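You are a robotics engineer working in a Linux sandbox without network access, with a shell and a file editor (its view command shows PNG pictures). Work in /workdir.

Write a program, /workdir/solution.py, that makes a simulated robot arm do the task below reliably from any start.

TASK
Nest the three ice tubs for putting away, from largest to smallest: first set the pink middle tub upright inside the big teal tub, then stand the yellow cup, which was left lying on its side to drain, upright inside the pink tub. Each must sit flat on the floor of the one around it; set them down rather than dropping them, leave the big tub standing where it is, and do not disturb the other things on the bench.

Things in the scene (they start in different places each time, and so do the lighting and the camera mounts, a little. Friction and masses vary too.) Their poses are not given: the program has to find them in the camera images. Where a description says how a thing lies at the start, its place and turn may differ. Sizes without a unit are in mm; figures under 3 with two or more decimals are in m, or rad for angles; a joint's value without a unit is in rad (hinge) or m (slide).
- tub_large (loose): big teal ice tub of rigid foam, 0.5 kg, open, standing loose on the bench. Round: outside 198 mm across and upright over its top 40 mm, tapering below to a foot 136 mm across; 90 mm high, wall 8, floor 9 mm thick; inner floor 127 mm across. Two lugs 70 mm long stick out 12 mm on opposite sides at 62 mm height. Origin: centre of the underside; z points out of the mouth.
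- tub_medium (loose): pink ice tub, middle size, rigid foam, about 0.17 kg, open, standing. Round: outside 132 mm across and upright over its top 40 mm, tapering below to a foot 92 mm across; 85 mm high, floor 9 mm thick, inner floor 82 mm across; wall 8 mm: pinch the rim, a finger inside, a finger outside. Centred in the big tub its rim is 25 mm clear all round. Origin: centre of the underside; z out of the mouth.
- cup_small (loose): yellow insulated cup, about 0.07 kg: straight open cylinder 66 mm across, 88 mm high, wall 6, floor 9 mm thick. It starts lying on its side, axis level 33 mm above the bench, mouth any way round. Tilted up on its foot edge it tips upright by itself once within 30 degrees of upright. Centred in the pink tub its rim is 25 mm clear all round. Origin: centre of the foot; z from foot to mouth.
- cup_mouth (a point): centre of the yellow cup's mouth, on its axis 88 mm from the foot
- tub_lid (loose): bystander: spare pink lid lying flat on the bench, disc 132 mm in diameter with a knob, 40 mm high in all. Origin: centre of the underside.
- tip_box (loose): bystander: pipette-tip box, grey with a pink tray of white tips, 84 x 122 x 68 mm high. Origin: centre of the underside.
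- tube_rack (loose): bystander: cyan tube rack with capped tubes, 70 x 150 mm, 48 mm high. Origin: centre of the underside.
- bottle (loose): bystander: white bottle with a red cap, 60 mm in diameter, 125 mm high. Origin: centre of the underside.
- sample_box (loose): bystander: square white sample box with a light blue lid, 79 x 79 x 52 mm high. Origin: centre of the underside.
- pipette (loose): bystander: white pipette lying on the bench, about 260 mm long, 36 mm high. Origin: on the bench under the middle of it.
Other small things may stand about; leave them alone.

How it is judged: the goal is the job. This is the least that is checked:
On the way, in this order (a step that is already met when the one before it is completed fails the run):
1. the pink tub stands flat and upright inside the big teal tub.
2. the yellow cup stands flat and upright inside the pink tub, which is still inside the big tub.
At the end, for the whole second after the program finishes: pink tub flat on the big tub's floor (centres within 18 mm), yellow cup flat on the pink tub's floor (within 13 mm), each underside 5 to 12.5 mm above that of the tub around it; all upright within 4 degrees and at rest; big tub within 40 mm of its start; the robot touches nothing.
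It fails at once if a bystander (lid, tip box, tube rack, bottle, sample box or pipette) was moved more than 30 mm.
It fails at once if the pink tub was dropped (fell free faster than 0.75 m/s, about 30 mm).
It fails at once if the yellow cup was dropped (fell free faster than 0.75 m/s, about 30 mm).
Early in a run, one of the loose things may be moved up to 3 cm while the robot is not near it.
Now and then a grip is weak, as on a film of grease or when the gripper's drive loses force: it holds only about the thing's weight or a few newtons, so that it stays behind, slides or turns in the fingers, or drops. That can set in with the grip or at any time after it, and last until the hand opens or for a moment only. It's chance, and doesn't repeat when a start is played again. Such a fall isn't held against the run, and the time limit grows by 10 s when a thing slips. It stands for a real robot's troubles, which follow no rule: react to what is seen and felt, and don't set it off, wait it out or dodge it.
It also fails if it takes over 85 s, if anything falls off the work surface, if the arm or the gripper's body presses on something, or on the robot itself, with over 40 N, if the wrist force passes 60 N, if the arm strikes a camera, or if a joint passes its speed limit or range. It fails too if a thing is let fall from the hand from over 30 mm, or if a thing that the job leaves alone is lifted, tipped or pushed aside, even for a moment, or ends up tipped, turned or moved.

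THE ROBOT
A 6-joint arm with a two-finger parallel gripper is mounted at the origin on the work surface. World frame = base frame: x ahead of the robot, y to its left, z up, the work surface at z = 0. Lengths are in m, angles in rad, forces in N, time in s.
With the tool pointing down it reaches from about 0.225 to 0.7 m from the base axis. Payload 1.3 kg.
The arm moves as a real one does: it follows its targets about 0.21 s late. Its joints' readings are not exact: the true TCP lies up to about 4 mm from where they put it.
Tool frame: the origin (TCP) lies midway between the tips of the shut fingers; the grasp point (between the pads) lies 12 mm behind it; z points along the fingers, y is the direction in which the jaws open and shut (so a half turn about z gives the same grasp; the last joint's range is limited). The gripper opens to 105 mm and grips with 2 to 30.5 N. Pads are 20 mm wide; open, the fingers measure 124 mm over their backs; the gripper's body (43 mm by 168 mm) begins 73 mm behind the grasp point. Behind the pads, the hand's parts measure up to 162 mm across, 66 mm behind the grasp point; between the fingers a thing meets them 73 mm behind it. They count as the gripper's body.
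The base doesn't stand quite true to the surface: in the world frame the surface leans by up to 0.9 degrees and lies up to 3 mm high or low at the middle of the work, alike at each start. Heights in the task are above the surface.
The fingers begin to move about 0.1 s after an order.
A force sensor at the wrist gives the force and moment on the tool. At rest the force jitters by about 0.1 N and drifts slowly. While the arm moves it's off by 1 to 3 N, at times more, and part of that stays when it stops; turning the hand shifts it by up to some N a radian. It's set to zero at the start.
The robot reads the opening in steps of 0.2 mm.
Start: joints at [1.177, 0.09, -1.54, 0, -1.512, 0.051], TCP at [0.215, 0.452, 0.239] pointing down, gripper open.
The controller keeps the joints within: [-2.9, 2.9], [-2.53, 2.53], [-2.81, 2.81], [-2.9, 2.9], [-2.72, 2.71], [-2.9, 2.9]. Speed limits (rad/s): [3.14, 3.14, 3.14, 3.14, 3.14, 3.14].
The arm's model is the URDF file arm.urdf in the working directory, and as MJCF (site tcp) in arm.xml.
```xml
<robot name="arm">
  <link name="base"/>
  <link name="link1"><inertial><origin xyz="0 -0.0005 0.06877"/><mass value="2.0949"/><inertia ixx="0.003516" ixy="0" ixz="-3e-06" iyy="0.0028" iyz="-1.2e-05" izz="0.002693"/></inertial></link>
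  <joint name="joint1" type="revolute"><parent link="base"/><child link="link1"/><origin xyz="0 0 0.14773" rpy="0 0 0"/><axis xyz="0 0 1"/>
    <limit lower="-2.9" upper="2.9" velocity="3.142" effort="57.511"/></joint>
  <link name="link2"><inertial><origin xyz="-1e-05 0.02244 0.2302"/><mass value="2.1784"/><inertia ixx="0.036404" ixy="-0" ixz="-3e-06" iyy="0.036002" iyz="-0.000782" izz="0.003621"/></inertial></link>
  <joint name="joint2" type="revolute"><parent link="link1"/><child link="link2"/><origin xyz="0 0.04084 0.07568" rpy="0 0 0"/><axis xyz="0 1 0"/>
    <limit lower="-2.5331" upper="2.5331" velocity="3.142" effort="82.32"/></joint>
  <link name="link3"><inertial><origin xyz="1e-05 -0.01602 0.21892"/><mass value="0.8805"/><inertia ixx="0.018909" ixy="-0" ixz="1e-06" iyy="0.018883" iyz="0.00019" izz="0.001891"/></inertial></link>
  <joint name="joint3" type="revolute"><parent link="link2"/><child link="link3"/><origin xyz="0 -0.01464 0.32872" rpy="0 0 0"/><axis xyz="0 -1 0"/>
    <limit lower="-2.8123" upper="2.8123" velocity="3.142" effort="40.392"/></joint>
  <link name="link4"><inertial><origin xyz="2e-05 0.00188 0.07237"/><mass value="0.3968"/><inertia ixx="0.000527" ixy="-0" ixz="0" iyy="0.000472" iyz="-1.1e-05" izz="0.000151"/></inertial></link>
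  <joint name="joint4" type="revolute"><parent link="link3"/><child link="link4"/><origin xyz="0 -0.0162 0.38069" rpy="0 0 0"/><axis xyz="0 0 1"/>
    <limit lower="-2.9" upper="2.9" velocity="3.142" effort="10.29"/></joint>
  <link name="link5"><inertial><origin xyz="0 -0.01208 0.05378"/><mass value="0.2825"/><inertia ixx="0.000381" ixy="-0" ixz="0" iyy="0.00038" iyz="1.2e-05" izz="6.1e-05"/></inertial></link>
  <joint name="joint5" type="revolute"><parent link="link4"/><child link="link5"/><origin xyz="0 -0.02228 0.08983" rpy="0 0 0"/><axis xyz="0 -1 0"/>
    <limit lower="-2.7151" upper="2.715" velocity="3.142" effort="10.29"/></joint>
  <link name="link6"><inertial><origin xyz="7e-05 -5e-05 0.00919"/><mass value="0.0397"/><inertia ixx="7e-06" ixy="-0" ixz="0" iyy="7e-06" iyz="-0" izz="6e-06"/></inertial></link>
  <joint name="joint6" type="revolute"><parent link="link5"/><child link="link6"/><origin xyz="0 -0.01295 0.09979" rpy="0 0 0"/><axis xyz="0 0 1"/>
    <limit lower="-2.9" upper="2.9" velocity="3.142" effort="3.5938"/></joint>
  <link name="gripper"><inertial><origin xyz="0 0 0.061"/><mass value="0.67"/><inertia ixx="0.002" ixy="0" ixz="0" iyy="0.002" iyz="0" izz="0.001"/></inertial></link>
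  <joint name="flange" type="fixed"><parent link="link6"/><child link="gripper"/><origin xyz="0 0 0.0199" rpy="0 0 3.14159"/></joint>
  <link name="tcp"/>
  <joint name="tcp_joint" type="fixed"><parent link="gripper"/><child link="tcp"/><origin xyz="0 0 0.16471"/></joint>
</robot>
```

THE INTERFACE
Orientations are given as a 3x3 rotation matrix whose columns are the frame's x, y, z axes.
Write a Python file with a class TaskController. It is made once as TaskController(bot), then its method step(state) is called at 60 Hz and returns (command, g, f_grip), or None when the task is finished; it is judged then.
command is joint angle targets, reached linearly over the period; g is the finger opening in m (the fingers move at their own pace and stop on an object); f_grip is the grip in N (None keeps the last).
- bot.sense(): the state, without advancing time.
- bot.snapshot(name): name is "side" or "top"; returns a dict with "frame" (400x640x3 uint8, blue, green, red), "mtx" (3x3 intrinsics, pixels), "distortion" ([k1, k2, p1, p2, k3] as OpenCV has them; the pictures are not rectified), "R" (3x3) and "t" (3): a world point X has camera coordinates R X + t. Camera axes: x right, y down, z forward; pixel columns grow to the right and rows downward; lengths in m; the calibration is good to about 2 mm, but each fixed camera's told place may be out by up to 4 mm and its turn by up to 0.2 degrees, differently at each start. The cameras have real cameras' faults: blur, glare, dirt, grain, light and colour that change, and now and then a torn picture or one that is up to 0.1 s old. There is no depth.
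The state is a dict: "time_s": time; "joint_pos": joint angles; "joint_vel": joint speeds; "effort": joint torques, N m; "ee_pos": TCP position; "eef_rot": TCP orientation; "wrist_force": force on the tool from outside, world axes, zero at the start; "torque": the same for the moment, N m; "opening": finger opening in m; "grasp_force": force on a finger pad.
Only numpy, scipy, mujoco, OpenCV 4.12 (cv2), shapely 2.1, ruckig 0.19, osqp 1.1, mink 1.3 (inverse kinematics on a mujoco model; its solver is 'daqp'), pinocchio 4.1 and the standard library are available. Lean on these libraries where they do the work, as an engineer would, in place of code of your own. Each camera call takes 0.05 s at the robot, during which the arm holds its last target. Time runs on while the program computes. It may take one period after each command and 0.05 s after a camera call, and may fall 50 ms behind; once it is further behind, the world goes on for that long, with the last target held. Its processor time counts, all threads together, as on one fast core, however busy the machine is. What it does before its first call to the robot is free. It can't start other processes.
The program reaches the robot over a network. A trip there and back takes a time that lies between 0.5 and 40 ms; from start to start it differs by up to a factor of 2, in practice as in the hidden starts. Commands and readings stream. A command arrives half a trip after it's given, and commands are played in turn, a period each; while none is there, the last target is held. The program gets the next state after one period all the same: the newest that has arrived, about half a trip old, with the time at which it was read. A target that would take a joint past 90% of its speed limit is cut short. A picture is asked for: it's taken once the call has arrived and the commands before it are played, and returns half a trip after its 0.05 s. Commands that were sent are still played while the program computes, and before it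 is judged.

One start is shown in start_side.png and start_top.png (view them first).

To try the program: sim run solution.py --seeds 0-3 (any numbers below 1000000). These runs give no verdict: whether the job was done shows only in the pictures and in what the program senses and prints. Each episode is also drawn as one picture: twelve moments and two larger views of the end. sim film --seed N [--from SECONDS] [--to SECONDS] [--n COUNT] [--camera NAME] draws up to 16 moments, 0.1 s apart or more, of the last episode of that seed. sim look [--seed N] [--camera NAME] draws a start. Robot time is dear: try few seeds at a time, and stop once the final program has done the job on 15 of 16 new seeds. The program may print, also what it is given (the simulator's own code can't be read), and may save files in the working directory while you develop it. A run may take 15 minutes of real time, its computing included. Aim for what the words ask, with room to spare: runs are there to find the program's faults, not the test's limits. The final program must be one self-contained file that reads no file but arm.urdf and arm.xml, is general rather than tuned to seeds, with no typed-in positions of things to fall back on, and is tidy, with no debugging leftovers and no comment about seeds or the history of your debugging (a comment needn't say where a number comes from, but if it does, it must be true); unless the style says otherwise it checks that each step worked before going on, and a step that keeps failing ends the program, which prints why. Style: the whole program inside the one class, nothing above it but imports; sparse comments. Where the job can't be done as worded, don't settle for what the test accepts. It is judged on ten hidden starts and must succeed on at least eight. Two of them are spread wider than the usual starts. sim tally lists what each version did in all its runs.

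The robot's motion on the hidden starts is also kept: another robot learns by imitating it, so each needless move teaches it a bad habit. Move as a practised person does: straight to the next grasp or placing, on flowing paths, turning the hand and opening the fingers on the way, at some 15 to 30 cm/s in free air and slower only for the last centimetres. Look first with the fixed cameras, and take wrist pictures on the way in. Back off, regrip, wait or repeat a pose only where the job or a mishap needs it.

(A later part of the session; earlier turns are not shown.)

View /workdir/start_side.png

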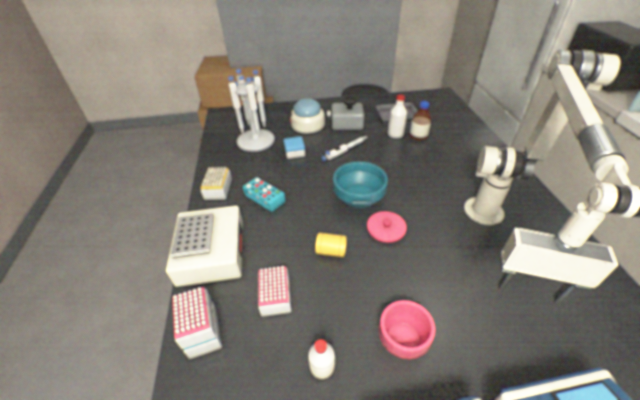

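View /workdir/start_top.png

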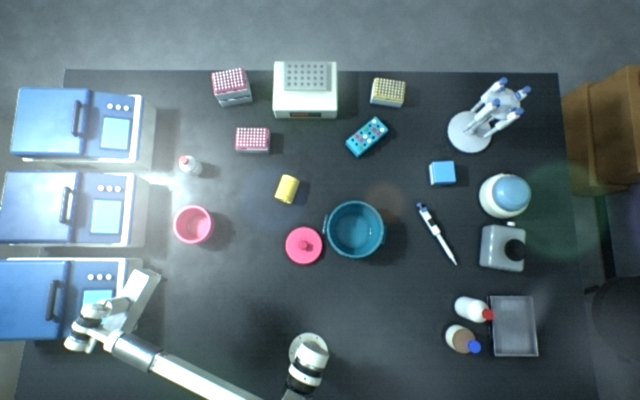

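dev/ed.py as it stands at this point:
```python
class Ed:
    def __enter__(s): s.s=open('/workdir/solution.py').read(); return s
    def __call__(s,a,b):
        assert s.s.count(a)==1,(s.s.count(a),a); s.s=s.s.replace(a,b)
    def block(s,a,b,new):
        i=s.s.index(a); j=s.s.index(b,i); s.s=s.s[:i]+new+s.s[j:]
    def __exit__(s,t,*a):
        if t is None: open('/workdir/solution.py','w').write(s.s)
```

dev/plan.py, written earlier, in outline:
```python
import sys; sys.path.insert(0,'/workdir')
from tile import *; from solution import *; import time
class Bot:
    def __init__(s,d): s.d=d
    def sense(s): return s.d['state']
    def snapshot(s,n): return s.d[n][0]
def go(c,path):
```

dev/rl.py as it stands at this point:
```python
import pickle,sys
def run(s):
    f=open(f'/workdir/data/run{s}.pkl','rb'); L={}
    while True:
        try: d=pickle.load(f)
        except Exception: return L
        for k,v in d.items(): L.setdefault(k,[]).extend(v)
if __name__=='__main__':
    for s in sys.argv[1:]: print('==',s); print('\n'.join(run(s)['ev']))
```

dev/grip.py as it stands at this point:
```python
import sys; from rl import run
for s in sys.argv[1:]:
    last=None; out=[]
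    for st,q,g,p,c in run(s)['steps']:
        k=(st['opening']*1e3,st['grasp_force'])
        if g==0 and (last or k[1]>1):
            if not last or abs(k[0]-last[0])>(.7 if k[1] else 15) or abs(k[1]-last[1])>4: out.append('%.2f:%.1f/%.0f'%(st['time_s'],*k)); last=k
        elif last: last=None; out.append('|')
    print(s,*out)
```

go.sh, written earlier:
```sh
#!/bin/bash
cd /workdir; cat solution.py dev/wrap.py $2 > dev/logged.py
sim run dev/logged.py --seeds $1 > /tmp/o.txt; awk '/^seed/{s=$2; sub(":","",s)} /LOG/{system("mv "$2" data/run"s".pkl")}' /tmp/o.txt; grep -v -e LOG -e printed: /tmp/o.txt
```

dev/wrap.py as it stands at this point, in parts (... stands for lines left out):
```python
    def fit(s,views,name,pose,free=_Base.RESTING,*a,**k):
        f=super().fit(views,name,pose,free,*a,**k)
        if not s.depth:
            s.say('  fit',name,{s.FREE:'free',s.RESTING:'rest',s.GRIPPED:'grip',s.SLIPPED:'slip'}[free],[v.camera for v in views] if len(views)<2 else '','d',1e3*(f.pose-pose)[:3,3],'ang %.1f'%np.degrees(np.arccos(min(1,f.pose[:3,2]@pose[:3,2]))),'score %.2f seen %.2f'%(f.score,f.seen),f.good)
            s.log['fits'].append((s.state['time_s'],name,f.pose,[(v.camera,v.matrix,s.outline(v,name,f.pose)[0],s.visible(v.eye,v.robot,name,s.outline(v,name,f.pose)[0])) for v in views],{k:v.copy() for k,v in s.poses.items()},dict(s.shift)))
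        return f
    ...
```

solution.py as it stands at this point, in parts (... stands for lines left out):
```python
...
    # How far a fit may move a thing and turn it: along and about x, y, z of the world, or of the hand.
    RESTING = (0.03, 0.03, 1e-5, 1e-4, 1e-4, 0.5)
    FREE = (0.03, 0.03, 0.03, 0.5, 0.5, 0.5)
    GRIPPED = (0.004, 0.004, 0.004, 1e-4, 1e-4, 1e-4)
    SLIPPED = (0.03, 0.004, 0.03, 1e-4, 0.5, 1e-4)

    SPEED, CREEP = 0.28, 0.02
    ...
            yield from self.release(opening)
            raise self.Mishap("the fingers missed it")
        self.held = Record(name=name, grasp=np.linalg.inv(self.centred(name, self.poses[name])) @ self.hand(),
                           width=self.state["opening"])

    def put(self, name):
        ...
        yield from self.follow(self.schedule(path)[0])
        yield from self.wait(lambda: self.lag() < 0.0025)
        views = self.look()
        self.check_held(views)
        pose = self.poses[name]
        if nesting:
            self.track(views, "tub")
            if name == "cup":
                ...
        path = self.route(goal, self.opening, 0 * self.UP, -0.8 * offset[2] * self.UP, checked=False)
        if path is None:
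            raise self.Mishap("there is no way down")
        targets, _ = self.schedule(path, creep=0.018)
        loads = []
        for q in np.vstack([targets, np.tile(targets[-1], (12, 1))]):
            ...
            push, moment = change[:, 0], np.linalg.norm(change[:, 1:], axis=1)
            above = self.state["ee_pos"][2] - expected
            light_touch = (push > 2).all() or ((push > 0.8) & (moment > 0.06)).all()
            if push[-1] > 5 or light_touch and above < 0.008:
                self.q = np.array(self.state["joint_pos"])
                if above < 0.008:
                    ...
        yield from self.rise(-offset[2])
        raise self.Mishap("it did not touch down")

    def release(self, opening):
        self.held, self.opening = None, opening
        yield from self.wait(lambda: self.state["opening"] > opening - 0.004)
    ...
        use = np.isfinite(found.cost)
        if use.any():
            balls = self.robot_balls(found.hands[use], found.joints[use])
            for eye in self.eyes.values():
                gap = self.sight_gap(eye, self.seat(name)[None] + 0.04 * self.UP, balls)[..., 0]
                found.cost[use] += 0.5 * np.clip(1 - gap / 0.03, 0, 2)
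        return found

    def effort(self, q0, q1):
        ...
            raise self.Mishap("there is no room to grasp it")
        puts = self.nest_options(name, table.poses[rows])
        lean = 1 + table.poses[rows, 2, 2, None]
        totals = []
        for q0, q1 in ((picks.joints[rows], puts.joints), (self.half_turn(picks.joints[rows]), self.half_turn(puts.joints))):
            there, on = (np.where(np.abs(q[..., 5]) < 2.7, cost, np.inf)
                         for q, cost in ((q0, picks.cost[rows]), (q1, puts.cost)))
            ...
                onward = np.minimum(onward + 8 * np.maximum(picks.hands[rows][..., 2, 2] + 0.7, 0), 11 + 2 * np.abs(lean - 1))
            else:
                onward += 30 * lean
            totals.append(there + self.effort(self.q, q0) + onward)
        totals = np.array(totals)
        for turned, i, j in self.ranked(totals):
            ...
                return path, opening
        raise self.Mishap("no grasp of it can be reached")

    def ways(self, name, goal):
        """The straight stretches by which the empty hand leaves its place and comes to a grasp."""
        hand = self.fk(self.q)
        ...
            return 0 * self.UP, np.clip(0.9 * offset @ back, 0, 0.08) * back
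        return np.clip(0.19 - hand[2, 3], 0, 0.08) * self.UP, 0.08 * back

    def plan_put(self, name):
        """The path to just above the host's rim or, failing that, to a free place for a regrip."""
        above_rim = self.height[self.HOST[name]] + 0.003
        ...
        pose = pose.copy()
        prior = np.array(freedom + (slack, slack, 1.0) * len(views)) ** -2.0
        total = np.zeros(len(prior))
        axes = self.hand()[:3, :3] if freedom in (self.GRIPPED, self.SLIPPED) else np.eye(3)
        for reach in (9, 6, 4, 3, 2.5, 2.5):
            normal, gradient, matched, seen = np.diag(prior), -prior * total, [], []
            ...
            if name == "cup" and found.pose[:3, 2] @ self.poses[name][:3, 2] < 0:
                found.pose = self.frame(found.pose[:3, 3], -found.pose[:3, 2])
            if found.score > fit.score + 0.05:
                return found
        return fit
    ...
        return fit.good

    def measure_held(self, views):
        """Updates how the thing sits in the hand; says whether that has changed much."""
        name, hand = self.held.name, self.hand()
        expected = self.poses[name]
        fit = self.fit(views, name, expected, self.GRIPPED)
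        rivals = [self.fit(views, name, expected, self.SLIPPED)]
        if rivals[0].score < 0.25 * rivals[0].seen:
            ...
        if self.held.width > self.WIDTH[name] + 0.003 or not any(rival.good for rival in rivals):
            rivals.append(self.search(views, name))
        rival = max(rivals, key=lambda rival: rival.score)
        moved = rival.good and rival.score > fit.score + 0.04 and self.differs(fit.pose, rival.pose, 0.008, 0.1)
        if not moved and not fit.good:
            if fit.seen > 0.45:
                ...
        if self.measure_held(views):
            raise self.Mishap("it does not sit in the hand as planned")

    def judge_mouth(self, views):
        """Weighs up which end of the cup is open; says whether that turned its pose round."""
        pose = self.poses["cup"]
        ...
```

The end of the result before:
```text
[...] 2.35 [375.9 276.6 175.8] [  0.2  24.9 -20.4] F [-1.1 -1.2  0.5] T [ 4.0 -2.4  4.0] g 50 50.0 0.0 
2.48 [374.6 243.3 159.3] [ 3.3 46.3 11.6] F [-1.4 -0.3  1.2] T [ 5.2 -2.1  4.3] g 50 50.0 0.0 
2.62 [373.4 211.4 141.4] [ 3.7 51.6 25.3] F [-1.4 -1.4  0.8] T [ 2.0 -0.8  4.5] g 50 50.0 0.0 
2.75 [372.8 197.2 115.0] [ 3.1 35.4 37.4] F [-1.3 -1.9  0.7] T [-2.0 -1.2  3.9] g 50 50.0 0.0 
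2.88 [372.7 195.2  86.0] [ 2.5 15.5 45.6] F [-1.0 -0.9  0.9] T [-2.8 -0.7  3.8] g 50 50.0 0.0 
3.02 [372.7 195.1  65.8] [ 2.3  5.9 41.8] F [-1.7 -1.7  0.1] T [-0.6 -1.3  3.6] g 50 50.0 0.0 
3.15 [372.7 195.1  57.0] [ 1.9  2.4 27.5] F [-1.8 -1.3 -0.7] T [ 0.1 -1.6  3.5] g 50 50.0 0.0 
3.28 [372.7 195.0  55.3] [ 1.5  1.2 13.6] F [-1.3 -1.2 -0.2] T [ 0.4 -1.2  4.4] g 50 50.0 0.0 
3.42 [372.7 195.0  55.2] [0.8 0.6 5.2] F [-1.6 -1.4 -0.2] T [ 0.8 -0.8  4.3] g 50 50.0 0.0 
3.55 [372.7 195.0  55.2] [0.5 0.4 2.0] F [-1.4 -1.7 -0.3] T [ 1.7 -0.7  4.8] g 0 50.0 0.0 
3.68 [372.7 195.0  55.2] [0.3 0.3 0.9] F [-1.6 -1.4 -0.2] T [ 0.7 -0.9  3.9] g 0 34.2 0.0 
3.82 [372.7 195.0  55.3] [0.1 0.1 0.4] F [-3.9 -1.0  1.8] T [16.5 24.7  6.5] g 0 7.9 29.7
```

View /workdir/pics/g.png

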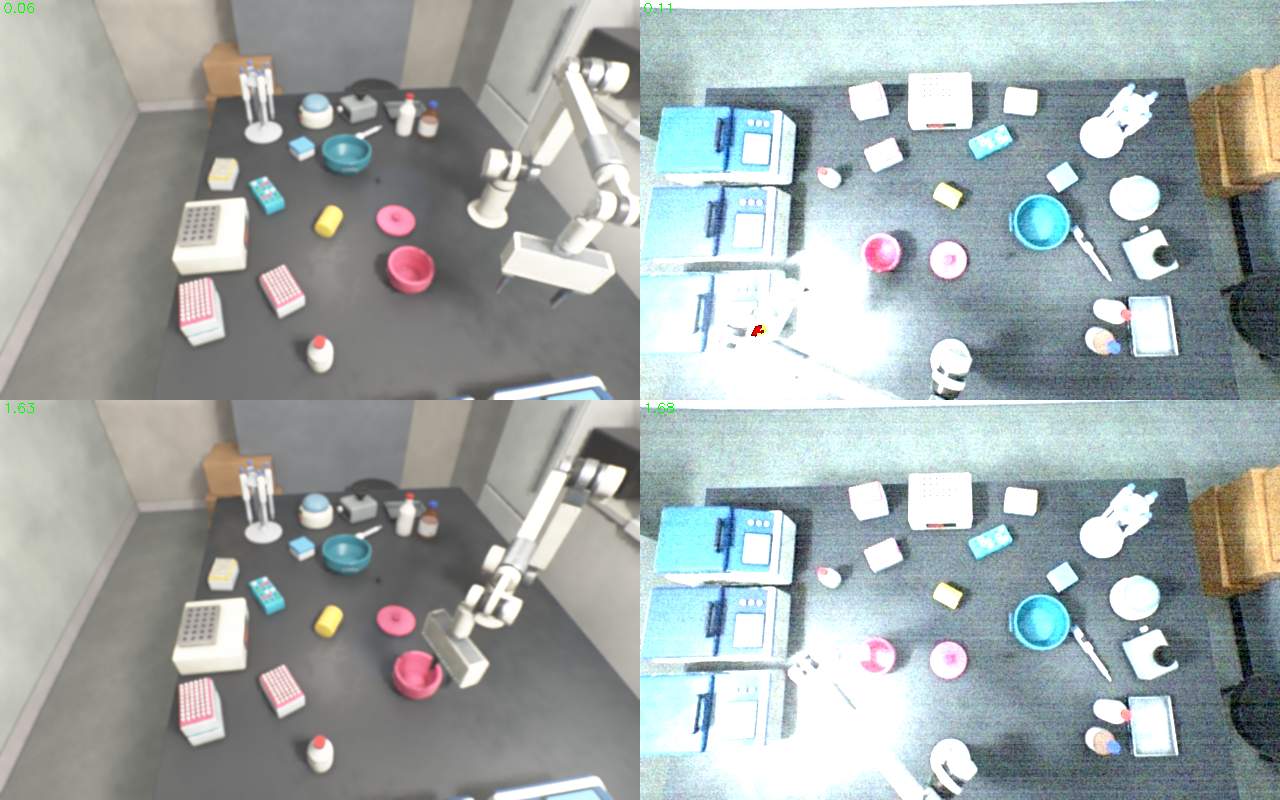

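```bash
cd /workdir/dev; python - <<'E'
from ed import Ed
with Ed() as r:
    r.block("            for eye in self.eyes.values():","        return found","""            watched = self.seat(name) + [(0, 0, 0.13), (0, 0, 0.07), (0.06, 0, 0.04), (-0.06, 0, 0.04), (0, 0.06, 0.04)]
            for camera, worth in ("side", 2.5), ("top", 1.5):
                gaps = self.sight_gap(self.eyes[camera], watched, balls)
                found.cost[use] += worth * np.clip(0.7 - gaps / 0.02, 0, 1).mean(1)
""")
    r("        totals = []\n","""        reach = np.linalg.norm(picks.hands[rows][..., :3, 3] - self.state["ee_pos"], axis=-1)
        detour = 0.5 * reach / self.SPEED + 2 * ~self.poised(picks.hands[rows])
        totals = []
""")
    r("there + self.effort(self.q, q0) + onward","there + detour + self.effort(self.q, q0) + onward")
    r.block("    def ways(self","    def plan_put",'''    def poised(self, goals):
        """Whether the hand is already over a grasp, its jaws about in line."""
        hand = self.fk(self.q)
        offset, jaws = hand[:3, 3] - goals[..., :3, 3], goals[..., :3, 1]
        beside = np.abs((offset * jaws).sum(-1))
        return (np.linalg.norm(offset[..., :2], axis=-1) < 0.09) & (beside < 0.04) & (jaws @ hand[:3, 1] > 0.9)

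    def ways(self, name, goal):
        """The straight stretches by which the empty hand leaves its place and comes to a grasp."""
        tcp = self.fk(self.q)[:3, 3]
        back = self.UP if name == "cup" else -goal[:3, 2]
        if self.poised(goal) and back[2] > 0.9:
            return 0 * self.UP, np.clip(0.9 * (tcp[2] - goal[2, 3]), 0, 0.08) * back
        return np.clip(0.19 - tcp[2], 0, 0.08) * self.UP, 0.08 * back

''')
    r("    GRIPPED = (0.004, 0.004, 0.004, 1e-4, 1e-4, 1e-4)\n","    PINCHED = (0.004, 0.004, 3e-4, 1e-4, 1e-4, 1e-4)\n    GRIPPED = (0.004, 0.004, 0.004, 1e-4, 1e-4, 1e-4)\n")
    r("self.hand()[:3, :3] if freedom in (self.GRIPPED, self.SLIPPED) else np.eye(3)","np.eye(3) if freedom in (self.RESTING, self.FREE) else self.hand()[:3, :3]")
    r("expected, self.GRIPPED)",'expected, self.GRIPPED if name == "cup" else self.PINCHED)')
    r.block("        moved = rival.good","    def judge_mouth",'''        # Only a change well beyond the fit's scatter counts as a slip.
        scatter = (0.15 if name == "cup" else 0.35) / np.clip(rival.seen, 0.6, 1.5)
        slipped = rival.good and rival.score > fit.score + 0.04 and self.differs(fit.pose, rival.pose, 0.008, scatter)
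        if not slipped and not fit.good:
            if fit.seen > 0.45:
                raise self.Mishap("it cannot be seen in the hand")
            return
        turned = slipped and rival.pose[:3, 2] @ fit.pose[:3, 2] < np.cos(scatter)
        self.poses[name] = self.frame((rival if slipped else fit).pose[:3, 3], (rival if turned else fit).pose[:3, 2])
        if name == "cup":
            self.judge_mouth(views)
        self.held.grasp = np.linalg.inv(self.poses[name]) @ hand

''')
    r("Updates how the thing sits in the hand; says whether that has changed much.","Updates how the thing sits in the hand.")
    r("""        self.check_held(views)
        pose = self.poses[name]
""","""        planned = self.poses[name]
        self.check_grip()
        self.measure_held(views)
        pose = self.poses[name]
        if self.differs(planned, pose, 0.025, 0.05 if nesting else 0.3):
            raise self.Mishap("it has shifted in the fingers")
        if nesting and pose[2, 2] < 0:
            raise self.Mishap("it is held foot up")
""")
    r.block("            if push[-1] > 5","    def release",'''            if push[-1] > 5 or light_touch and above < self.held.leeway:
                self.q = np.array(self.state["joint_pos"])
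                break
        if above > self.held.leeway:
            self.held.leeway += 0.006
            yield from self.rise(max(-offset[2] - above, 0.01))
            raise self.Mishap(f"it touched {1000 * above:.0f} mm too high")

''')
    r("creep=0.018","creep=0.009 + self.held.leeway")
    r('width=self.state["opening"])','width=self.state["opening"], leeway=0.009)')
E
sed -i "s/s.GRIPPED:'grip'/s.GRIPPED:'grip',s.PINCHED:'pinch'/" wrap.py
cat > inject.py <<'E'

_Logged=TaskController
class TaskController(_Logged):
    # keyed by the big tub's x,y at the start: (thing, seconds after the grip, duration, kind)
    FAULTS=eval(open('dev/faults.txt').read())
    t0=None; fault=None
    def step(s,st):
        r=super().step(st)
        if r is None: return r
        if s.fault is None: s.fault=s.FAULTS[min(s.FAULTS,key=lambda k:np.hypot(*(s.poses['tub'][:2,3]*1e3-k)))]; print('fault',s.fault)
        n,a,d,k=s.fault
        if s.t0 is None and s.held and s.held.name==n: s.t0=st['time_s']
        if s.t0 and s.opening>0: s.t0=-99
        if s.t0 and a<=st['time_s']-s.t0<a+d: return (r[0],s.WIDTH[n]+.02,30) if k=='open' else (r[0],r[1],k)
        return r
E
cat > mk.py <<'E'
from plan import *
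F={}
for s,f in eval(sys.argv[1]).items():
    c=TaskController(Bot(load(s))); c.survey(); F[tuple(int(x) for x in c.poses['tub'][:2,3]*1e3)]=f
open('/workdir/dev/faults.txt','w').write(repr(F))
E
cd ..; python dev/mk.py "{4:('pink',0,9,2),10:('pink',1.2,9,2),13:('cup',0,1.2,2),25:('cup',1.3,9,'open')}"; bash dev/go.sh 4,10,13,25 dev/inject.py; python dev/rl.py 4 10 13 25 | grep -v 'mouth.* -\?0.00'; python dev/grip.py 4 10 13 25
```

```text
seed 4: ran (20.62 s, 0.81 s of it while the program computed)
  peaks (forces smoothed over 0.04 s; joint_speed as a share of its limit): {'wrist_N': 5.89, 'joint_speed': 0.64}
    fault ('pink', 0, 9, 2)
    3.4 s, pink tub: it slipped in the fingers
    6.0 s, pink tub: it has shifted in the fingers
    9.9 s, pink tub: it is not where it was set down
    Done: all three are nested.
seed 10: ran (9.22 s, 1.27 s of it while the program computed)
  peaks (forces smoothed over 0.04 s; joint_speed as a share of its limit): {'wrist_N': 2.84, 'joint_speed': 0.2}
    fault ('pink', 1.2, 9, 2)
    4.4 s, pink tub: it slipped in the fingers
    6.3 s, pink tub: it slipped in the fingers
    7.2 s, pink tub: there is no room to grasp it
    7.4 s, pink tub: there is no room to grasp it
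    7.5 s, pink tub: there is no room to grasp it
    7.7 s, pink tub: there is no room to grasp it
    7.9 s, pink tub: there is no room to grasp it
    Giving up: the pink tub is not in place after 7 tries.
seed 13: ran (20.41 s, 0.84 s of it while the program computed)
  peaks (forces smoothed over 0.04 s; joint_speed as a share of its limit): {'wrist_N': 6.8, 'joint_speed': 0.64}
    fault ('cup', 0, 1.2, 2)
    12.7 s, yellow cup: it has shifted in the fingers
    15.4 s, yellow cup: it has shifted in the fingers
    Done: all three are nested.
seed 25: ran (32.92 s, 2.12 s of it while the program computed)
  peaks (forces smoothed over 0.04 s; joint_speed as a share of its limit): {'wrist_N': 6.11, 'joint_speed': 0.54}
    fault ('cup', 1.3, 9, 'open')
    12.4 s, yellow cup: it slipped in the fingers
    15.6 s, yellow cup: it has shifted in the fingers
    17.8 s, yellow cup: it has shifted in the fingers
    20.8 s, yellow cup: it has shifted in the fingers
    21.7 s, yellow cup: it slipped in the fingers
    27.6 s, yellow cup: it is held foot up
    Giving up: the yellow cup is not in place after 7 tries.
seed 4 drawn, picture: /workdir/pics/film_55_4.png
seed 10 drawn, picture: /workdir/pics/film_55_10.png
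seed 13 drawn, picture: /workdir/pics/film_55_13.png
seed 25 drawn, picture: /workdir/pics/film_55_25.png
4 run
== 4
0.12 find tub [598.9  94.1  45.6] [ 0.  0. 10.] 0.74 2.00
0.12 find lid [396.2  26.7  20.1] [ 0. -0. 10.] 0.95 2.00
0.12 find pink [434.2 254.9  41.4] [ 0.  0. 10.] 0.92 2.00
0.12 find cup [ 504.5 -216.8   35. ] [ 8.3  5.6 -0. ] 0.89 2.00
0.12   mouth side -1.30
0.12 pick pink
1.73   fit pink rest ['side'] d [-0.4 -0.6  0. ] ang 0.0 score 0.34 seen 0.86 True
2.75 held w 9.2 lean 0 q [ 0.7  0.3 -1.7  0.  -1.1  0.7]
3.95   fit pink pinch  d [-3.5  2.1 -0. ] ang 0.0 score 0.28 seen 1.28 True
3.95   fit pink slip  d [ -0.1   4.5 -11.5] ang 7.2 score 0.29 seen 1.30 True
3.95   fit pink slip  d [11.8 -1.3 13.3] ang 20.0 score 0.12 seen 1.23 True
3.95   fit pink slip  d [13.6  1.2  4.2] ang 12.6 score 0.08 seen 1.20 False
3.95   fit pink slip  d [  7.1   5.7 -15.6] ang 16.7 score 0.16 seen 1.25 True
3.95   fit pink slip  d [  3.4   7.9 -28.6] ang 8.5 score 0.24 seen 1.31 True
3.95   fit pink slip  d [ -5.9   6.5 -20.8] ang 4.7 score 0.31 seen 1.33 True
3.95   fit pink slip  d [-11.7   5.5 -17.6] ang 16.1 score 0.28 seen 1.31 True
3.95   fit pink slip  d [-18.9   1.4  -3.4] ang 23.8 score 0.16 seen 1.25 True
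3.95   fit pink slip  d [-11.4   2.3 -26.3] ang 7.9 score -0.04 seen 1.33 False
3.95   fit pink free  d [  2.    8.  -24.6] ang 8.8 score 0.32 seen 1.33 True
6.05   fit pink pinch  d [-8.2  1.5 -0. ] ang 0.0 score 0.16 seen 1.17 True
6.05   fit pink slip  d [ -9.3  -2.  -15. ] ang 9.2 score 0.20 seen 1.22 True
6.05   fit pink slip  d [  6.3  23.  -16.9] ang 16.2 score -0.02 seen 1.12 False
6.05   fit pink slip  d [ 10.3  25.9 -32.7] ang 18.0 score 0.21 seen 1.30 True
6.05   fit pink slip  d [  9.8  27.8 -31. ] ang 30.0 score 0.21 seen 1.23 True
6.05   fit pink slip  d [  0.9  13.7 -21.2] ang 7.5 score 0.21 seen 1.23 True
6.05   fit pink slip  d [-18.3 -15.5 -16.6] ang 17.3 score 0.22 seen 1.27 True
6.05   fit pink slip  d [-18.7 -19.8 -23.1] ang 8.4 score 0.14 seen 1.39 False
6.05   fit pink slip  d [-26.2 -30.3 -35.1] ang 8.1 score 0.10 seen 1.33 False
6.05   fit pink slip  d [-26.3 -32.2 -36.7] ang 35.5 score -0.03 seen 1.19 False
6.05   fit pink free  d [-15.5   2.7  -4. ] ang 25.3 score 0.49 seen 1.20 True
6.27   fit pink pinch  d [ 0.1  0.5 -0. ] ang 0.0 score 0.51 seen 1.22 True
6.27   fit pink slip  d [ 0.2  0.7 -0.1] ang 1.7 score 0.51 seen 1.22 True
6.27   fit pink free  d [0.2 0.8 0.5] ang 2.3 score 0.52 seen 1.23 True
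7.77   fit pink pinch  d [-0.1  3.4  1.1] ang 0.0 score 0.56 seen 1.64 True
7.77   fit pink slip  d [-1.3  5.3  5.6] ang 4.3 score 0.61 seen 1.67 True
7.77   fit pink free  d [-2.3  6.1  8. ] ang 8.0 score 0.63 seen 1.66 True
7.77   fit tub rest  d [1.  2.6 0. ] ang 0.0 score 0.30 seen 1.25 True
7.77 lower [  2.   -0.7 -92. ] q [-0.   0.  -1.8  0.4 -1.  -2.4]
9.57 touch above -3.7 [557.8  62.   70.2]
9.93   fit pink free  d [ 6.8 10.  10. ] ang 12.1 score 0.65 seen 1.39 True
9.93   fit pink rest  d [5.4 5.2 0. ] ang 0.0 score 0.54 seen 1.36 True
11.07   fit pink free  d [-5.6 -2.9  2.2] ang 3.7 score 0.64 seen 1.42 True
11.07   fit pink rest  d [ 0.9 -0.8 -0. ] ang 0.0 score 0.63 seen 1.41 True
11.19   fit pink free  d [-0.7  0.3 -0.5] ang 1.9 score 0.64 seen 1.41 True
11.19   fit pink rest  d [ 0.5 -0.4 -0. ] ang 0.0 score 0.64 seen 1.41 True
11.19   fit tub rest  d [-1.1 -1.7 -0. ] ang 0.0 score 0.53 seen 1.66 True
11.19 pick cup
12.83   fit cup rest ['side'] d [-0.3 -0.8 -0. ] ang 1.6 score 0.42 seen 0.97 True
13.83 held w 64.8 lean 45 q [-0.8  0.3 -1.9  1.  -1.  -2. ]
16.62   fit cup grip  d [-2.7  1.7 -3.1] ang 0.0 score 0.49 seen 1.25 True
16.62   fit cup slip  d [-2.6  1.7 -4.2] ang 0.2 score 0.51 seen 1.28 True
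16.62   mouth side 1.83
16.62   mouth top 2.00
16.62   fit tub rest  d [-0.8  0.5 -0. ] ang 0.0 score 0.47 seen 1.48 True
16.62   fit pink rest  d [ 0.   1.7 -0. ] ang 0.0 score 0.41 seen 0.98 True
16.62 lower [  3.2   0.8 -85.6] q [-0.1  0.5 -1.3  0.8 -1.5  1.3]
18.15 touch above -1.2 [603.9 107.   88.6]
19.25   fit cup free  d [-0.2  2.   3.7] ang 5.3 score 0.54 seen 1.20 True
19.25   fit cup rest  d [0.7 3.4 0. ] ang 0.0 score 0.51 seen 1.20 True
19.25   mouth side 1.68
19.25   mouth top 2.00
== 10
0.11 find tub [ 453.5 -178.6   46.7] [-0. -0. 10.] 0.68 2.00
0.11 find lid [386.7  22.3  20.1] [-0. -0. 10.] 0.98 2.00
0.11 find pink [470.2 332.   41.1] [ 0.  0. 10.] 0.95 2.00
0.11 find cup [ 636.  -103.6   34.9] [ 3.9  9.2 -0. ] 0.91 2.00
0.11   mouth side 1.08
0.11 pick pink
1.91   fit pink rest ['side'] d [-1.5 -0.6  0. ] ang 0.0 score 0.45 seen 0.95 True
2.94 held w 7.9 lean 0 q [ 0.6  0.3 -1.6 -0.  -1.1  0.6]
4.88   fit pink pinch  d [ 6.7 10.6 -0.1] ang 0.0 score -0.16 seen 1.06 False
4.88   fit pink slip  d [ -1.6   1.  -26.9] ang 5.4 score 0.10 seen 0.89 True
4.88   fit pink slip  d [  9.6  -2.  -32.8] ang 26.3 score -0.10 seen 0.89 False
4.88   fit pink slip  d [ 13.3  -2.6 -37. ] ang 24.6 score 0.02 seen 0.88 False
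4.88   fit pink slip  d [ 10.6  -2.1 -30.6] ang 16.3 score 0.09 seen 0.88 True
4.88   fit pink slip  d [  3.8  -0.3 -28.3] ang 3.5 score 0.11 seen 0.89 True
4.88   fit pink slip  d [ -6.9   2.6 -18.5] ang 6.3 score 0.08 seen 0.88 False
4.88   fit pink slip  d [-16.3   5.9 -22.7] ang 5.9 score 0.10 seen 0.88 True
4.88   fit pink slip  d [-21.4   7.8 -30. ] ang 17.2 score 0.03 seen 0.89 False
4.88   fit pink slip  d [-14.9   4.9 -34.4] ang 24.0 score 0.06 seen 0.92 False
4.88   fit pink free  d [ -1.3   5.7 -22.2] ang 16.0 score 0.17 seen 0.98 True
4.88 find pink [372.4  14.7   1.8] [ 7.2 -1.1  6.9] 0.15 1.30
6.78   fit pink free  d [-28.9  -6.7 -24.3] ang 23.8 score -0.20 seen 2.00 False
6.78 find pink [388.5  26.6  -7. ] [-0.8 -1.5  9.8] 0.59 2.00
6.78   fit pink rest  d [-2.4 -4.2 -0. ] ang 0.0 score 0.51 seen 2.00 True
7.16   fit pink free  d [ 2.5  3.9 -0.1] ang 9.6 score 0.59 seen 2.00 True
7.16   fit pink rest  d [-2.5 -3.9 -0. ] ang 0.0 score 0.51 seen 2.00 True
7.16   fit tub rest  d [-1.5  1.6  0. ] ang 0.0 score 0.16 seen 1.34 True
7.16   fit tub rest  d [-26.3   1.8   0. ] ang 0.0 score 0.17 seen 1.34 True
7.16   fit tub rest  d [-13.7 -19.3   0. ] ang 0.0 score 0.16 seen 1.36 True
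7.16   fit tub rest  d [ 10.4 -19.6   0. ] ang 0.0 score 0.14 seen 1.34 True
7.16   fit tub rest  d [22.8  0.6  0. ] ang 0.0 score 0.15 seen 1.34 True
7.16   fit tub rest  d [10.2 21.   0. ] ang 0.0 score 0.12 seen 1.33 False
7.16   fit tub rest  d [-14.4  22.3   0. ] ang 0.0 score 0.16 seen 1.34 True
7.16 pick pink
7.38   fit pink free  d [ 2.4  3.7 -0.2] ang 9.2 score 0.59 seen 2.00 True
7.38   fit pink rest  d [-2.4 -3.7 -0. ] ang 0.0 score 0.52 seen 2.00 True
7.38   fit tub rest  d [-0.5 -1.7  0. ] ang 0.0 score 0.31 seen 1.34 True
7.38 pick pink
7.54   fit pink free  d [2.5 3.9 0.2] ang 9.4 score 0.59 seen 2.00 True
7.54   fit pink rest  d [-2.6 -3.8 -0. ] ang 0.0 score 0.51 seen 2.00 True
7.54   fit tub rest  d [0.2 0.2 0. ] ang 0.0 score 0.30 seen 1.34 True
7.54 pick pink
7.71   fit pink free  d [2.4 3.7 0. ] ang 8.9 score 0.59 seen 2.00 True
7.71   fit pink rest  d [-2.4 -3.7 -0. ] ang 0.0 score 0.52 seen 2.00 True
7.71   fit tub rest  d [-0.   0.1  0. ] ang 0.0 score 0.33 seen 1.34 True
7.71 pick pink
7.87   fit pink free  d [ 2.5  3.7 -0.2] ang 9.0 score 0.59 seen 2.00 True
7.87   fit pink rest  d [-2.4 -3.7 -0. ] ang 0.0 score 0.52 seen 2.00 True
7.87   fit tub rest  d [-0.1 -0.1  0. ] ang 0.0 score 0.33 seen 1.34 True
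7.87 pick pink
== 13
0.12 find tub [ 491.7 -146.8   46.6] [-0.  0. 10.] 0.74 2.00
0.12 find lid [374.   37.6  20. ] [-0. -0. 10.] 0.73 2.00
0.12 find pink [433.8 199.4  41.7] [ 0.  0. 10.] 0.73 2.00
0.12 find cup [563.2 104.9  33.1] [ 0. 10. -0.] 0.95 2.00
0.12   mouth side 1.61
0.12 pick pink
2.14   fit pink rest ['side'] d [-0.2 -0.2  0. ] ang 0.0 score 0.28 seen 0.94 True
3.16 held w 9.2 lean 0 q [ 0.4  0.1 -1.9 -0.  -1.1  0.4]
5.59   fit pink pinch  d [ 4.4 -0.1  0. ] ang 0.0 score 0.55 seen 1.25 True
5.59   fit pink slip  d [4.9 1.  2.3] ang 0.1 score 0.55 seen 1.25 True
5.59   fit tub rest  d [1.2 0.6 0. ] ang 0.0 score 0.29 seen 1.22 True
5.59 lower [ -3.6   0.3 -94.1] q [-0.4  0.1 -1.7 -0.  -1.3  0.2]
7.08 touch above -0.7 [ 457.7 -200.4   66.8]
7.38   fit pink free  d [1.6 6.2 6.3] ang 1.9 score 0.42 seen 0.91 True
7.38   fit pink rest  d [1.6 3.3 0. ] ang 0.0 score 0.41 seen 0.91 True
7.38   fit cup rest  d [ 13.8 -19.9   0. ] ang 0.1 score 0.95 seen 2.00 True
7.38   mouth side 1.95
7.38 pick cup
9.23   fit cup rest ['side'] d [1.  1.9 0. ] ang 0.4 score 0.19 seen 0.39 True
10.20 held w 64.8 lean 45 q [ 0.5  0.8 -1.3 -0.7 -1.5 -0.8]
12.68   fit cup grip  d [ 1.1 15.8  2.3] ang 0.0 score 0.13 seen 1.73 False
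12.68   fit cup slip  d [ 1.9 28.5 13.4] ang 0.9 score 0.32 seen 1.94 True
12.68   fit cup slip  d [  2.2  22.4 -12.5] ang 4.7 score -0.09 seen 0.98 False
12.68   fit cup slip  d [ 1.9 29.8 -8.2] ang 1.0 score -0.02 seen 1.25 False
12.68   fit cup slip  d [ 1.9 20.5  7.7] ang 2.0 score -0.02 seen 1.28 False
12.68   fit cup slip  d [ 2.1 38.7  9.9] ang 20.2 score 0.29 seen 1.92 True
12.68   fit cup slip  d [ 2.8 30.9 23.5] ang 3.1 score 0.56 seen 2.00 True
12.68   fit cup slip  d [ 3.5 17.4 12.7] ang 33.3 score 0.67 seen 1.61 True
12.68   fit cup slip  d [ 3.5 11.3  2.6] ang 11.3 score 0.67 seen 1.61 True
12.68   fit cup slip  d [  3.5   8.8 -10. ] ang 12.2 score 0.68 seen 1.61 True
12.68   mouth side 0.83
12.92   fit cup grip  d [ 0.2  0.6 -0.2] ang 0.0 score 0.68 seen 1.61 True
12.92   fit cup slip  d [ 0.2  0.7 -0.2] ang 0.1 score 0.68 seen 1.61 True
12.92   mouth side 0.91
15.37   fit cup grip  d [5.3 2.3 0.9] ang 0.0 score 0.54 seen 1.34 True
15.37   fit cup slip  d [6.  4.  3.3] ang 6.9 score 0.60 seen 1.28 True
15.37   mouth side 0.72
15.37   mouth top 2.00
15.55   fit cup grip  d [ 0.8  0.6 -0.1] ang 0.0 score 0.61 seen 1.31 True
15.55   fit cup slip  d [0.8 0.7 0. ] ang 0.1 score 0.61 seen 1.31 True
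15.55   mouth side 0.95
15.55   mouth top 2.00
16.52   fit cup grip  d [0.  1.7 1.9] ang 0.0 score 0.53 seen 1.16 True
16.52   fit cup slip  d [0.3 2.8 3.6] ang 1.3 score 0.53 seen 1.16 True
16.52   mouth side 1.18
16.52   mouth top 2.00
16.52   fit tub rest  d [-1.  -0.4  0. ] ang 0.0 score 0.45 seen 1.48 True
16.52   fit pink rest  d [-0.5 -1.3  0. ] ang 0.0 score 0.45 seen 0.98 True
16.52 lower [ -0.4  -3.1 -90.6] q [-0.5  0.3 -1.4  0.4 -1.6  1.1]
17.96 touch above 1.5 [ 491.2 -141.5   91.1]
19.06   fit cup free  d [ 2.3  0.4 -0.1] ang 3.7 score 0.57 seen 1.23 True
19.06   fit cup rest  d [2.3 1.6 0. ] ang 0.0 score 0.52 seen 1.20 True
19.06   mouth side 1.09
19.06   mouth top 2.00
== 25
0.11 find tub [ 542.7 -382.4   48.2] [-0. -0. 10.] 0.71 2.00
0.11 find lid [344.5 -50.4  20.4] [-0. -0. 10.] 0.98 2.00
0.11 find pink [337.6 252.6  41. ] [ 0.  0. 10.] 0.92 2.00
0.11 find cup [572.5 -67.6  34.4] [ 0.8 10.   0. ] 0.92 2.00
0.11   mouth side -1.03
0.11 pick pink
1.85   fit pink rest ['side'] d [0.6 0.3 0. ] ang 0.0 score 0.40 seen 0.92 True
2.88 held w 9.0 lean 0 q [ 0.6 -0.  -2.  -0.  -1.1  0. ]
6.23   fit pink pinch  d [-2.4  2.2  0. ] ang 0.0 score 0.47 seen 1.36 True
6.23   fit pink slip  d [-3.4  8.4  7. ] ang 2.7 score 0.54 seen 1.39 True
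6.23   fit tub rest  d [1.9 0.2 0. ] ang 0.0 score 0.32 seen 1.27 True
6.23 lower [   5.5   -9.2 -100.7] q [-0.7  0.6 -1.1 -0.  -1.4  0.4]
7.52 touch above 5.9 [ 495.2 -423.4   68.1]
7.82   fit pink free  d [1.3 0.1 9.4] ang 7.6 score 0.41 seen 0.97 True
7.82   fit pink rest  d [ 3.9 -4.9  0. ] ang 0.0 score 0.39 seen 0.95 True
7.82   fit cup rest  d [-14.   20.5   0. ] ang 0.4 score 0.94 seen 2.00 True
7.82   mouth side 1.30
7.82 pick cup
9.74   fit cup rest ['side'] d [-0.3  0.1  0. ] ang 0.3 score 0.48 seen 1.00 True
10.68 held w 64.8 lean 45 q [-0.4  0.7 -1.4  0.7 -1.4  1. ]
12.91   fit cup grip  d [-4.  -2.3 -0.3] ang 0.0 score -0.20 seen 1.31 False
12.91   fit cup slip  d [-12.7  -5.2  22.3] ang 3.0 score -0.15 seen 1.19 False
12.91   fit cup slip  d [ 7.  -3.9  9.3] ang 18.5 score -0.16 seen 1.02 False
12.91   fit cup slip  d [ 4.6 -6.8 19.6] ang 6.8 score -0.17 seen 1.05 False
12.91   fit cup slip  d [ 4.5 -6.4 18.8] ang 17.6 score -0.19 seen 1.11 False
12.91   fit cup slip  d [-2.1 -4.9 16.3] ang 21.7 score -0.16 seen 1.20 False
12.91   fit cup slip  d [-17.7  -4.7  21.3] ang 8.9 score -0.17 seen 1.25 False
12.91   fit cup slip  d [ 7.7  1.3 -8. ] ang 2.7 score -0.20 seen 1.52 False
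12.91   fit cup slip  d [10.9 -7.9 23.4] ang 8.3 score -0.12 seen 1.61 False
12.91   fit cup slip  d [ 8.5 -4.5 12. ] ang 14.6 score -0.12 seen 1.62 False
12.91   fit cup free  d [ -7.7 -10.7   2.4] ang 3.8 score -0.12 seen 1.12 False
12.91 find cup [ 449.7 -166.5   36.8] [-9.3  3.7  0.1] 0.92 2.00
15.61   fit cup grip  d [ 0.4 -1.7  1.9] ang 0.0 score -0.10 seen 1.00 False
15.61   fit cup slip  d [-3.3 -5.1  7.1] ang 0.1 score -0.13 seen 1.06 False
15.61   fit cup slip  d [-3.  -4.9 -0.6] ang 5.2 score -0.20 seen 1.33 False
15.61   fit cup slip  d [ 2.6 13.5  4.1] ang 14.8 score -0.20 seen 1.72 False
15.61   fit cup slip  d [-2.  -8.2  3.6] ang 5.9 score -0.20 seen 1.55 False
15.61   fit cup slip  d [-0.1 -0.5 -0.3] ang 0.1 score -0.20 seen 1.50 False
15.61   fit cup slip  d [-0.1 -0.2  0.1] ang 0.4 score -0.20 seen 1.28 False
15.61   fit cup slip  d [-0.2 -0.2  0.4] ang 0.4 score -0.20 seen 1.84 False
15.61   fit cup slip  d [ 6.  20.9  3.6] ang 3.4 score -0.20 seen 2.00 False
15.61   fit cup slip  d [  9.4  -0.2 -27. ] ang 22.4 score -0.20 seen 2.00 False
15.61   fit cup free  d [-6.8 -4.5  6.9] ang 3.4 score -0.16 seen 1.12 False
15.61 find cup [ 448.3 -171.    33.7] [-9.3  3.8  0.3] 0.71 1.53
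16.02   fit cup grip  d [ 0.3 -0.6  0.4] ang 0.0 score 0.71 seen 1.55 True
16.02   fit cup slip  d [ 0.3 -0.7  0.4] ang 0.0 score 0.70 seen 1.55 True
16.02   fit cup free  d [ 0.4 -1.   0.2] ang 0.8 score 0.70 seen 1.55 True
17.83   fit cup grip  d [-0. -0.  0.] ang 0.0 score -0.20 seen 1.72 False
17.83   fit cup slip  d [-14.3   3.5  30.7] ang 0.8 score -0.20 seen 1.70 False
17.83   fit cup slip  d [12.4  4.3  1.2] ang 0.7 score -0.20 seen 2.00 False
17.83   fit cup slip  d [-5.5 -1.1  2.3] ang 0.0 score -0.20 seen 1.58 False
17.83   fit cup slip  d [-2.8 -2.  -4.3] ang 1.8 score -0.20 seen 1.44 False
17.83   fit cup slip  d [-25.9 -19.7 -44.1] ang 2.4 score -0.20 seen 1.33 False
17.83   fit cup slip  d [-22.   -9.3  -8.6] ang 1.8 score -0.20 seen 1.95 False
17.83   fit cup slip  d [14.5 11.3 24.1] ang 2.2 score -0.20 seen 2.00 False
17.83   fit cup slip  d [-5.4 -0.1  8.5] ang 17.1 score -0.20 seen 2.00 False
17.83   fit cup slip  d [  5.4   2.8 -18.3] ang 1.0 score -0.20 seen 2.00 False
17.83   fit cup free  d [ -0.6 -15.6  18.9] ang 7.0 score -0.20 seen 1.59 False
17.83 find cup [ 461.9 -125.7   76.4] [ 9.6 -2.4  1.2] 0.35 1.44
18.25   fit cup grip  d [-0.4 -0.4  0.6] ang 0.0 score 0.35 seen 1.44 True
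18.25   fit cup slip  d [ -5.7 -16.5 -15.1] ang 0.0 score 0.35 seen 1.31 True
18.25   fit cup free  d [-0.2  0.7  1.7] ang 0.3 score 0.35 seen 1.44 True
20.75   fit cup grip  d [ 0.  0. -0.] ang 0.0 score -0.18 seen 1.16 False
20.75   fit cup slip  d [ 0.2  0.4 -0.5] ang 0.1 score -0.18 seen 1.16 False
20.75   fit cup slip  d [  9.   -5.1 -18.5] ang 0.9 score -0.15 seen 0.59 False
20.75   fit cup slip  d [  2.4 -18.2  -0. ] ang 17.9 score -0.14 seen 1.08 False
20.75   fit cup slip  d [-6.9 15.5  9. ] ang 0.5 score -0.20 seen 1.52 False
20.75   fit cup slip  d [-3.2 -7.   9.2] ang 0.3 score -0.20 seen 1.78 False
20.75   fit cup slip  d [ 0.2 -0.5 -0.2] ang 0.1 score -0.20 seen 1.78 False
20.75   fit cup slip  d [ 12.6  -7.2 -23.1] ang 4.0 score -0.20 seen 1.52 False
20.75   fit cup slip  d [-0.1  1.8 -0.3] ang 0.1 score -0.20 seen 1.56 False
20.75   fit cup slip  d [-0.4  2.   0.3] ang 1.2 score -0.20 seen 1.69 False
20.75   fit cup free  d [ 0.4  0.4 -0.4] ang 0.2 score -0.18 seen 1.16 False
20.75 find cup [ 449.  -169.    35.9] [ 9.3 -3.6 -0.1] 0.92 2.00
21.26   fit cup grip  d [-0.6 -0.3  0.1] ang 0.0 score 0.92 seen 2.00 True
21.26   fit cup slip  d [-0.6 -0.3  0.2] ang 0.6 score 0.92 seen 2.00 True
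21.26   fit cup free  d [-0.5 -0.3  0.1] ang 1.3 score 0.92 seen 2.00 True
22.16   fit cup free  d [0.  0.7 0.9] ang 0.8 score 0.92 seen 2.00 True
22.16   fit cup rest  d [-0.2 -0.8  0. ] ang 0.3 score 0.92 seen 2.00 True
22.16   fit tub rest  d [-1.8 -0.4  0. ] ang 0.0 score 0.55 seen 1.44 True
22.16   fit pink rest  d [-3.1 -3.5  0. ] ang 0.0 score 0.56 seen 1.33 True
22.16 pick cup
24.35   fit cup rest ['side'] d [-0.9 -0.4  0. ] ang 0.2 score 0.40 seen 0.86 True
25.30 held w 64.6 lean 60 q [-0.3  0.7 -1.3  0.  -1.7  0. ]
27.62   fit cup grip  d [-2.4  0.8  2.2] ang 0.0 score 0.51 seen 1.53 True
27.62   fit cup slip  d [-2.4  1.6  3.9] ang 1.6 score 0.52 seen 1.55 True
27.62   mouth side -0.12
27.62   mouth top -2.00
27.73   fit cup grip  d [-0.3  0.3  0.6] ang 0.0 score 0.51 seen 1.52 True
27.73   fit cup slip  d [-0.2  0.8  1.3] ang 1.6 score 0.54 seen 1.56 True
27.73   mouth side 1.30
27.73   mouth top 2.00
30.17   fit cup grip  d [-1.3  1.4 -1.4] ang 0.0 score 0.39 seen 0.88 True
30.17   fit cup slip  d [-0.8  3.1 -2.8] ang 4.5 score 0.39 seen 0.88 True
30.17 lower [  0.    0.  -29.7] q [ 0.1  0.5 -1.5 -0.5 -1.2 -1.1]
31.22 touch above 0.4 [ 565.4 -118.    24.6]
31.62   fit cup free  d [1.8 5.1 0.2] ang 10.5 score 0.48 seen 1.00 True
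31.62   fit cup rest  d [ 1.   1.4 -0. ] ang 0.6 score 0.47 seen 1.02 True
4 2.75:9.2/30 2.77:9.5/2 3.15:10.4/2 3.18:11.5/2 3.20:12.3/2 3.22:13.0/2 3.23:13.7/2 3.25:14.5/2 3.27:15.4/2 3.28:16.3/2 3.30:17.2/2 3.32:17.9/2 3.33:18.8/2 3.35:19.6/3 9.47:18.8/2 | 13.83:64.8/30 |
10 2.94:7.9/30 4.16:8.1/2 4.19:8.8/2 4.21:9.7/2 4.22:10.6/2 4.24:11.9/2 4.26:13.0/2 4.28:14.5/2 4.29:15.7/2 4.31:17.0/2 4.33:18.3/2 4.34:19.6/3 4.36:20.9/4 4.38:21.6/2 4.39:22.3/2 4.42:23.4/2 4.46:24.5/2 4.49:25.3/2 4.59:24.2/2 4.61:23.2/2 4.62:22.3/2 4.64:21.6/2 4.67:20.5/2 4.69:19.8/2 4.72:18.7/2 4.76:17.6/2 5.67:16.8/2 5.76:16.1/2 6.08:15.4/2 6.11:14.3/2 6.14:13.4/2 6.38:14.1/2 6.46:11.5/0
13 3.16:9.2/29 3.17:8.2/32 | 10.20:64.8/30 10.22:65.0/2 11.42:64.6/30 |
25 2.88:9.0/25 2.90:8.1/31 | 10.68:64.8/30 12.11:65.1/3 12.12:66.4/0 12.14:68.4/0 12.16:71.0/0 12.18:73.9/0 21.61:55.8/0 21.68:40.8/0 21.74:25.6/0 21.81:10.4/0 | 25.30:64.6/30 |
```

View /workdir/pics/film_55_10.png

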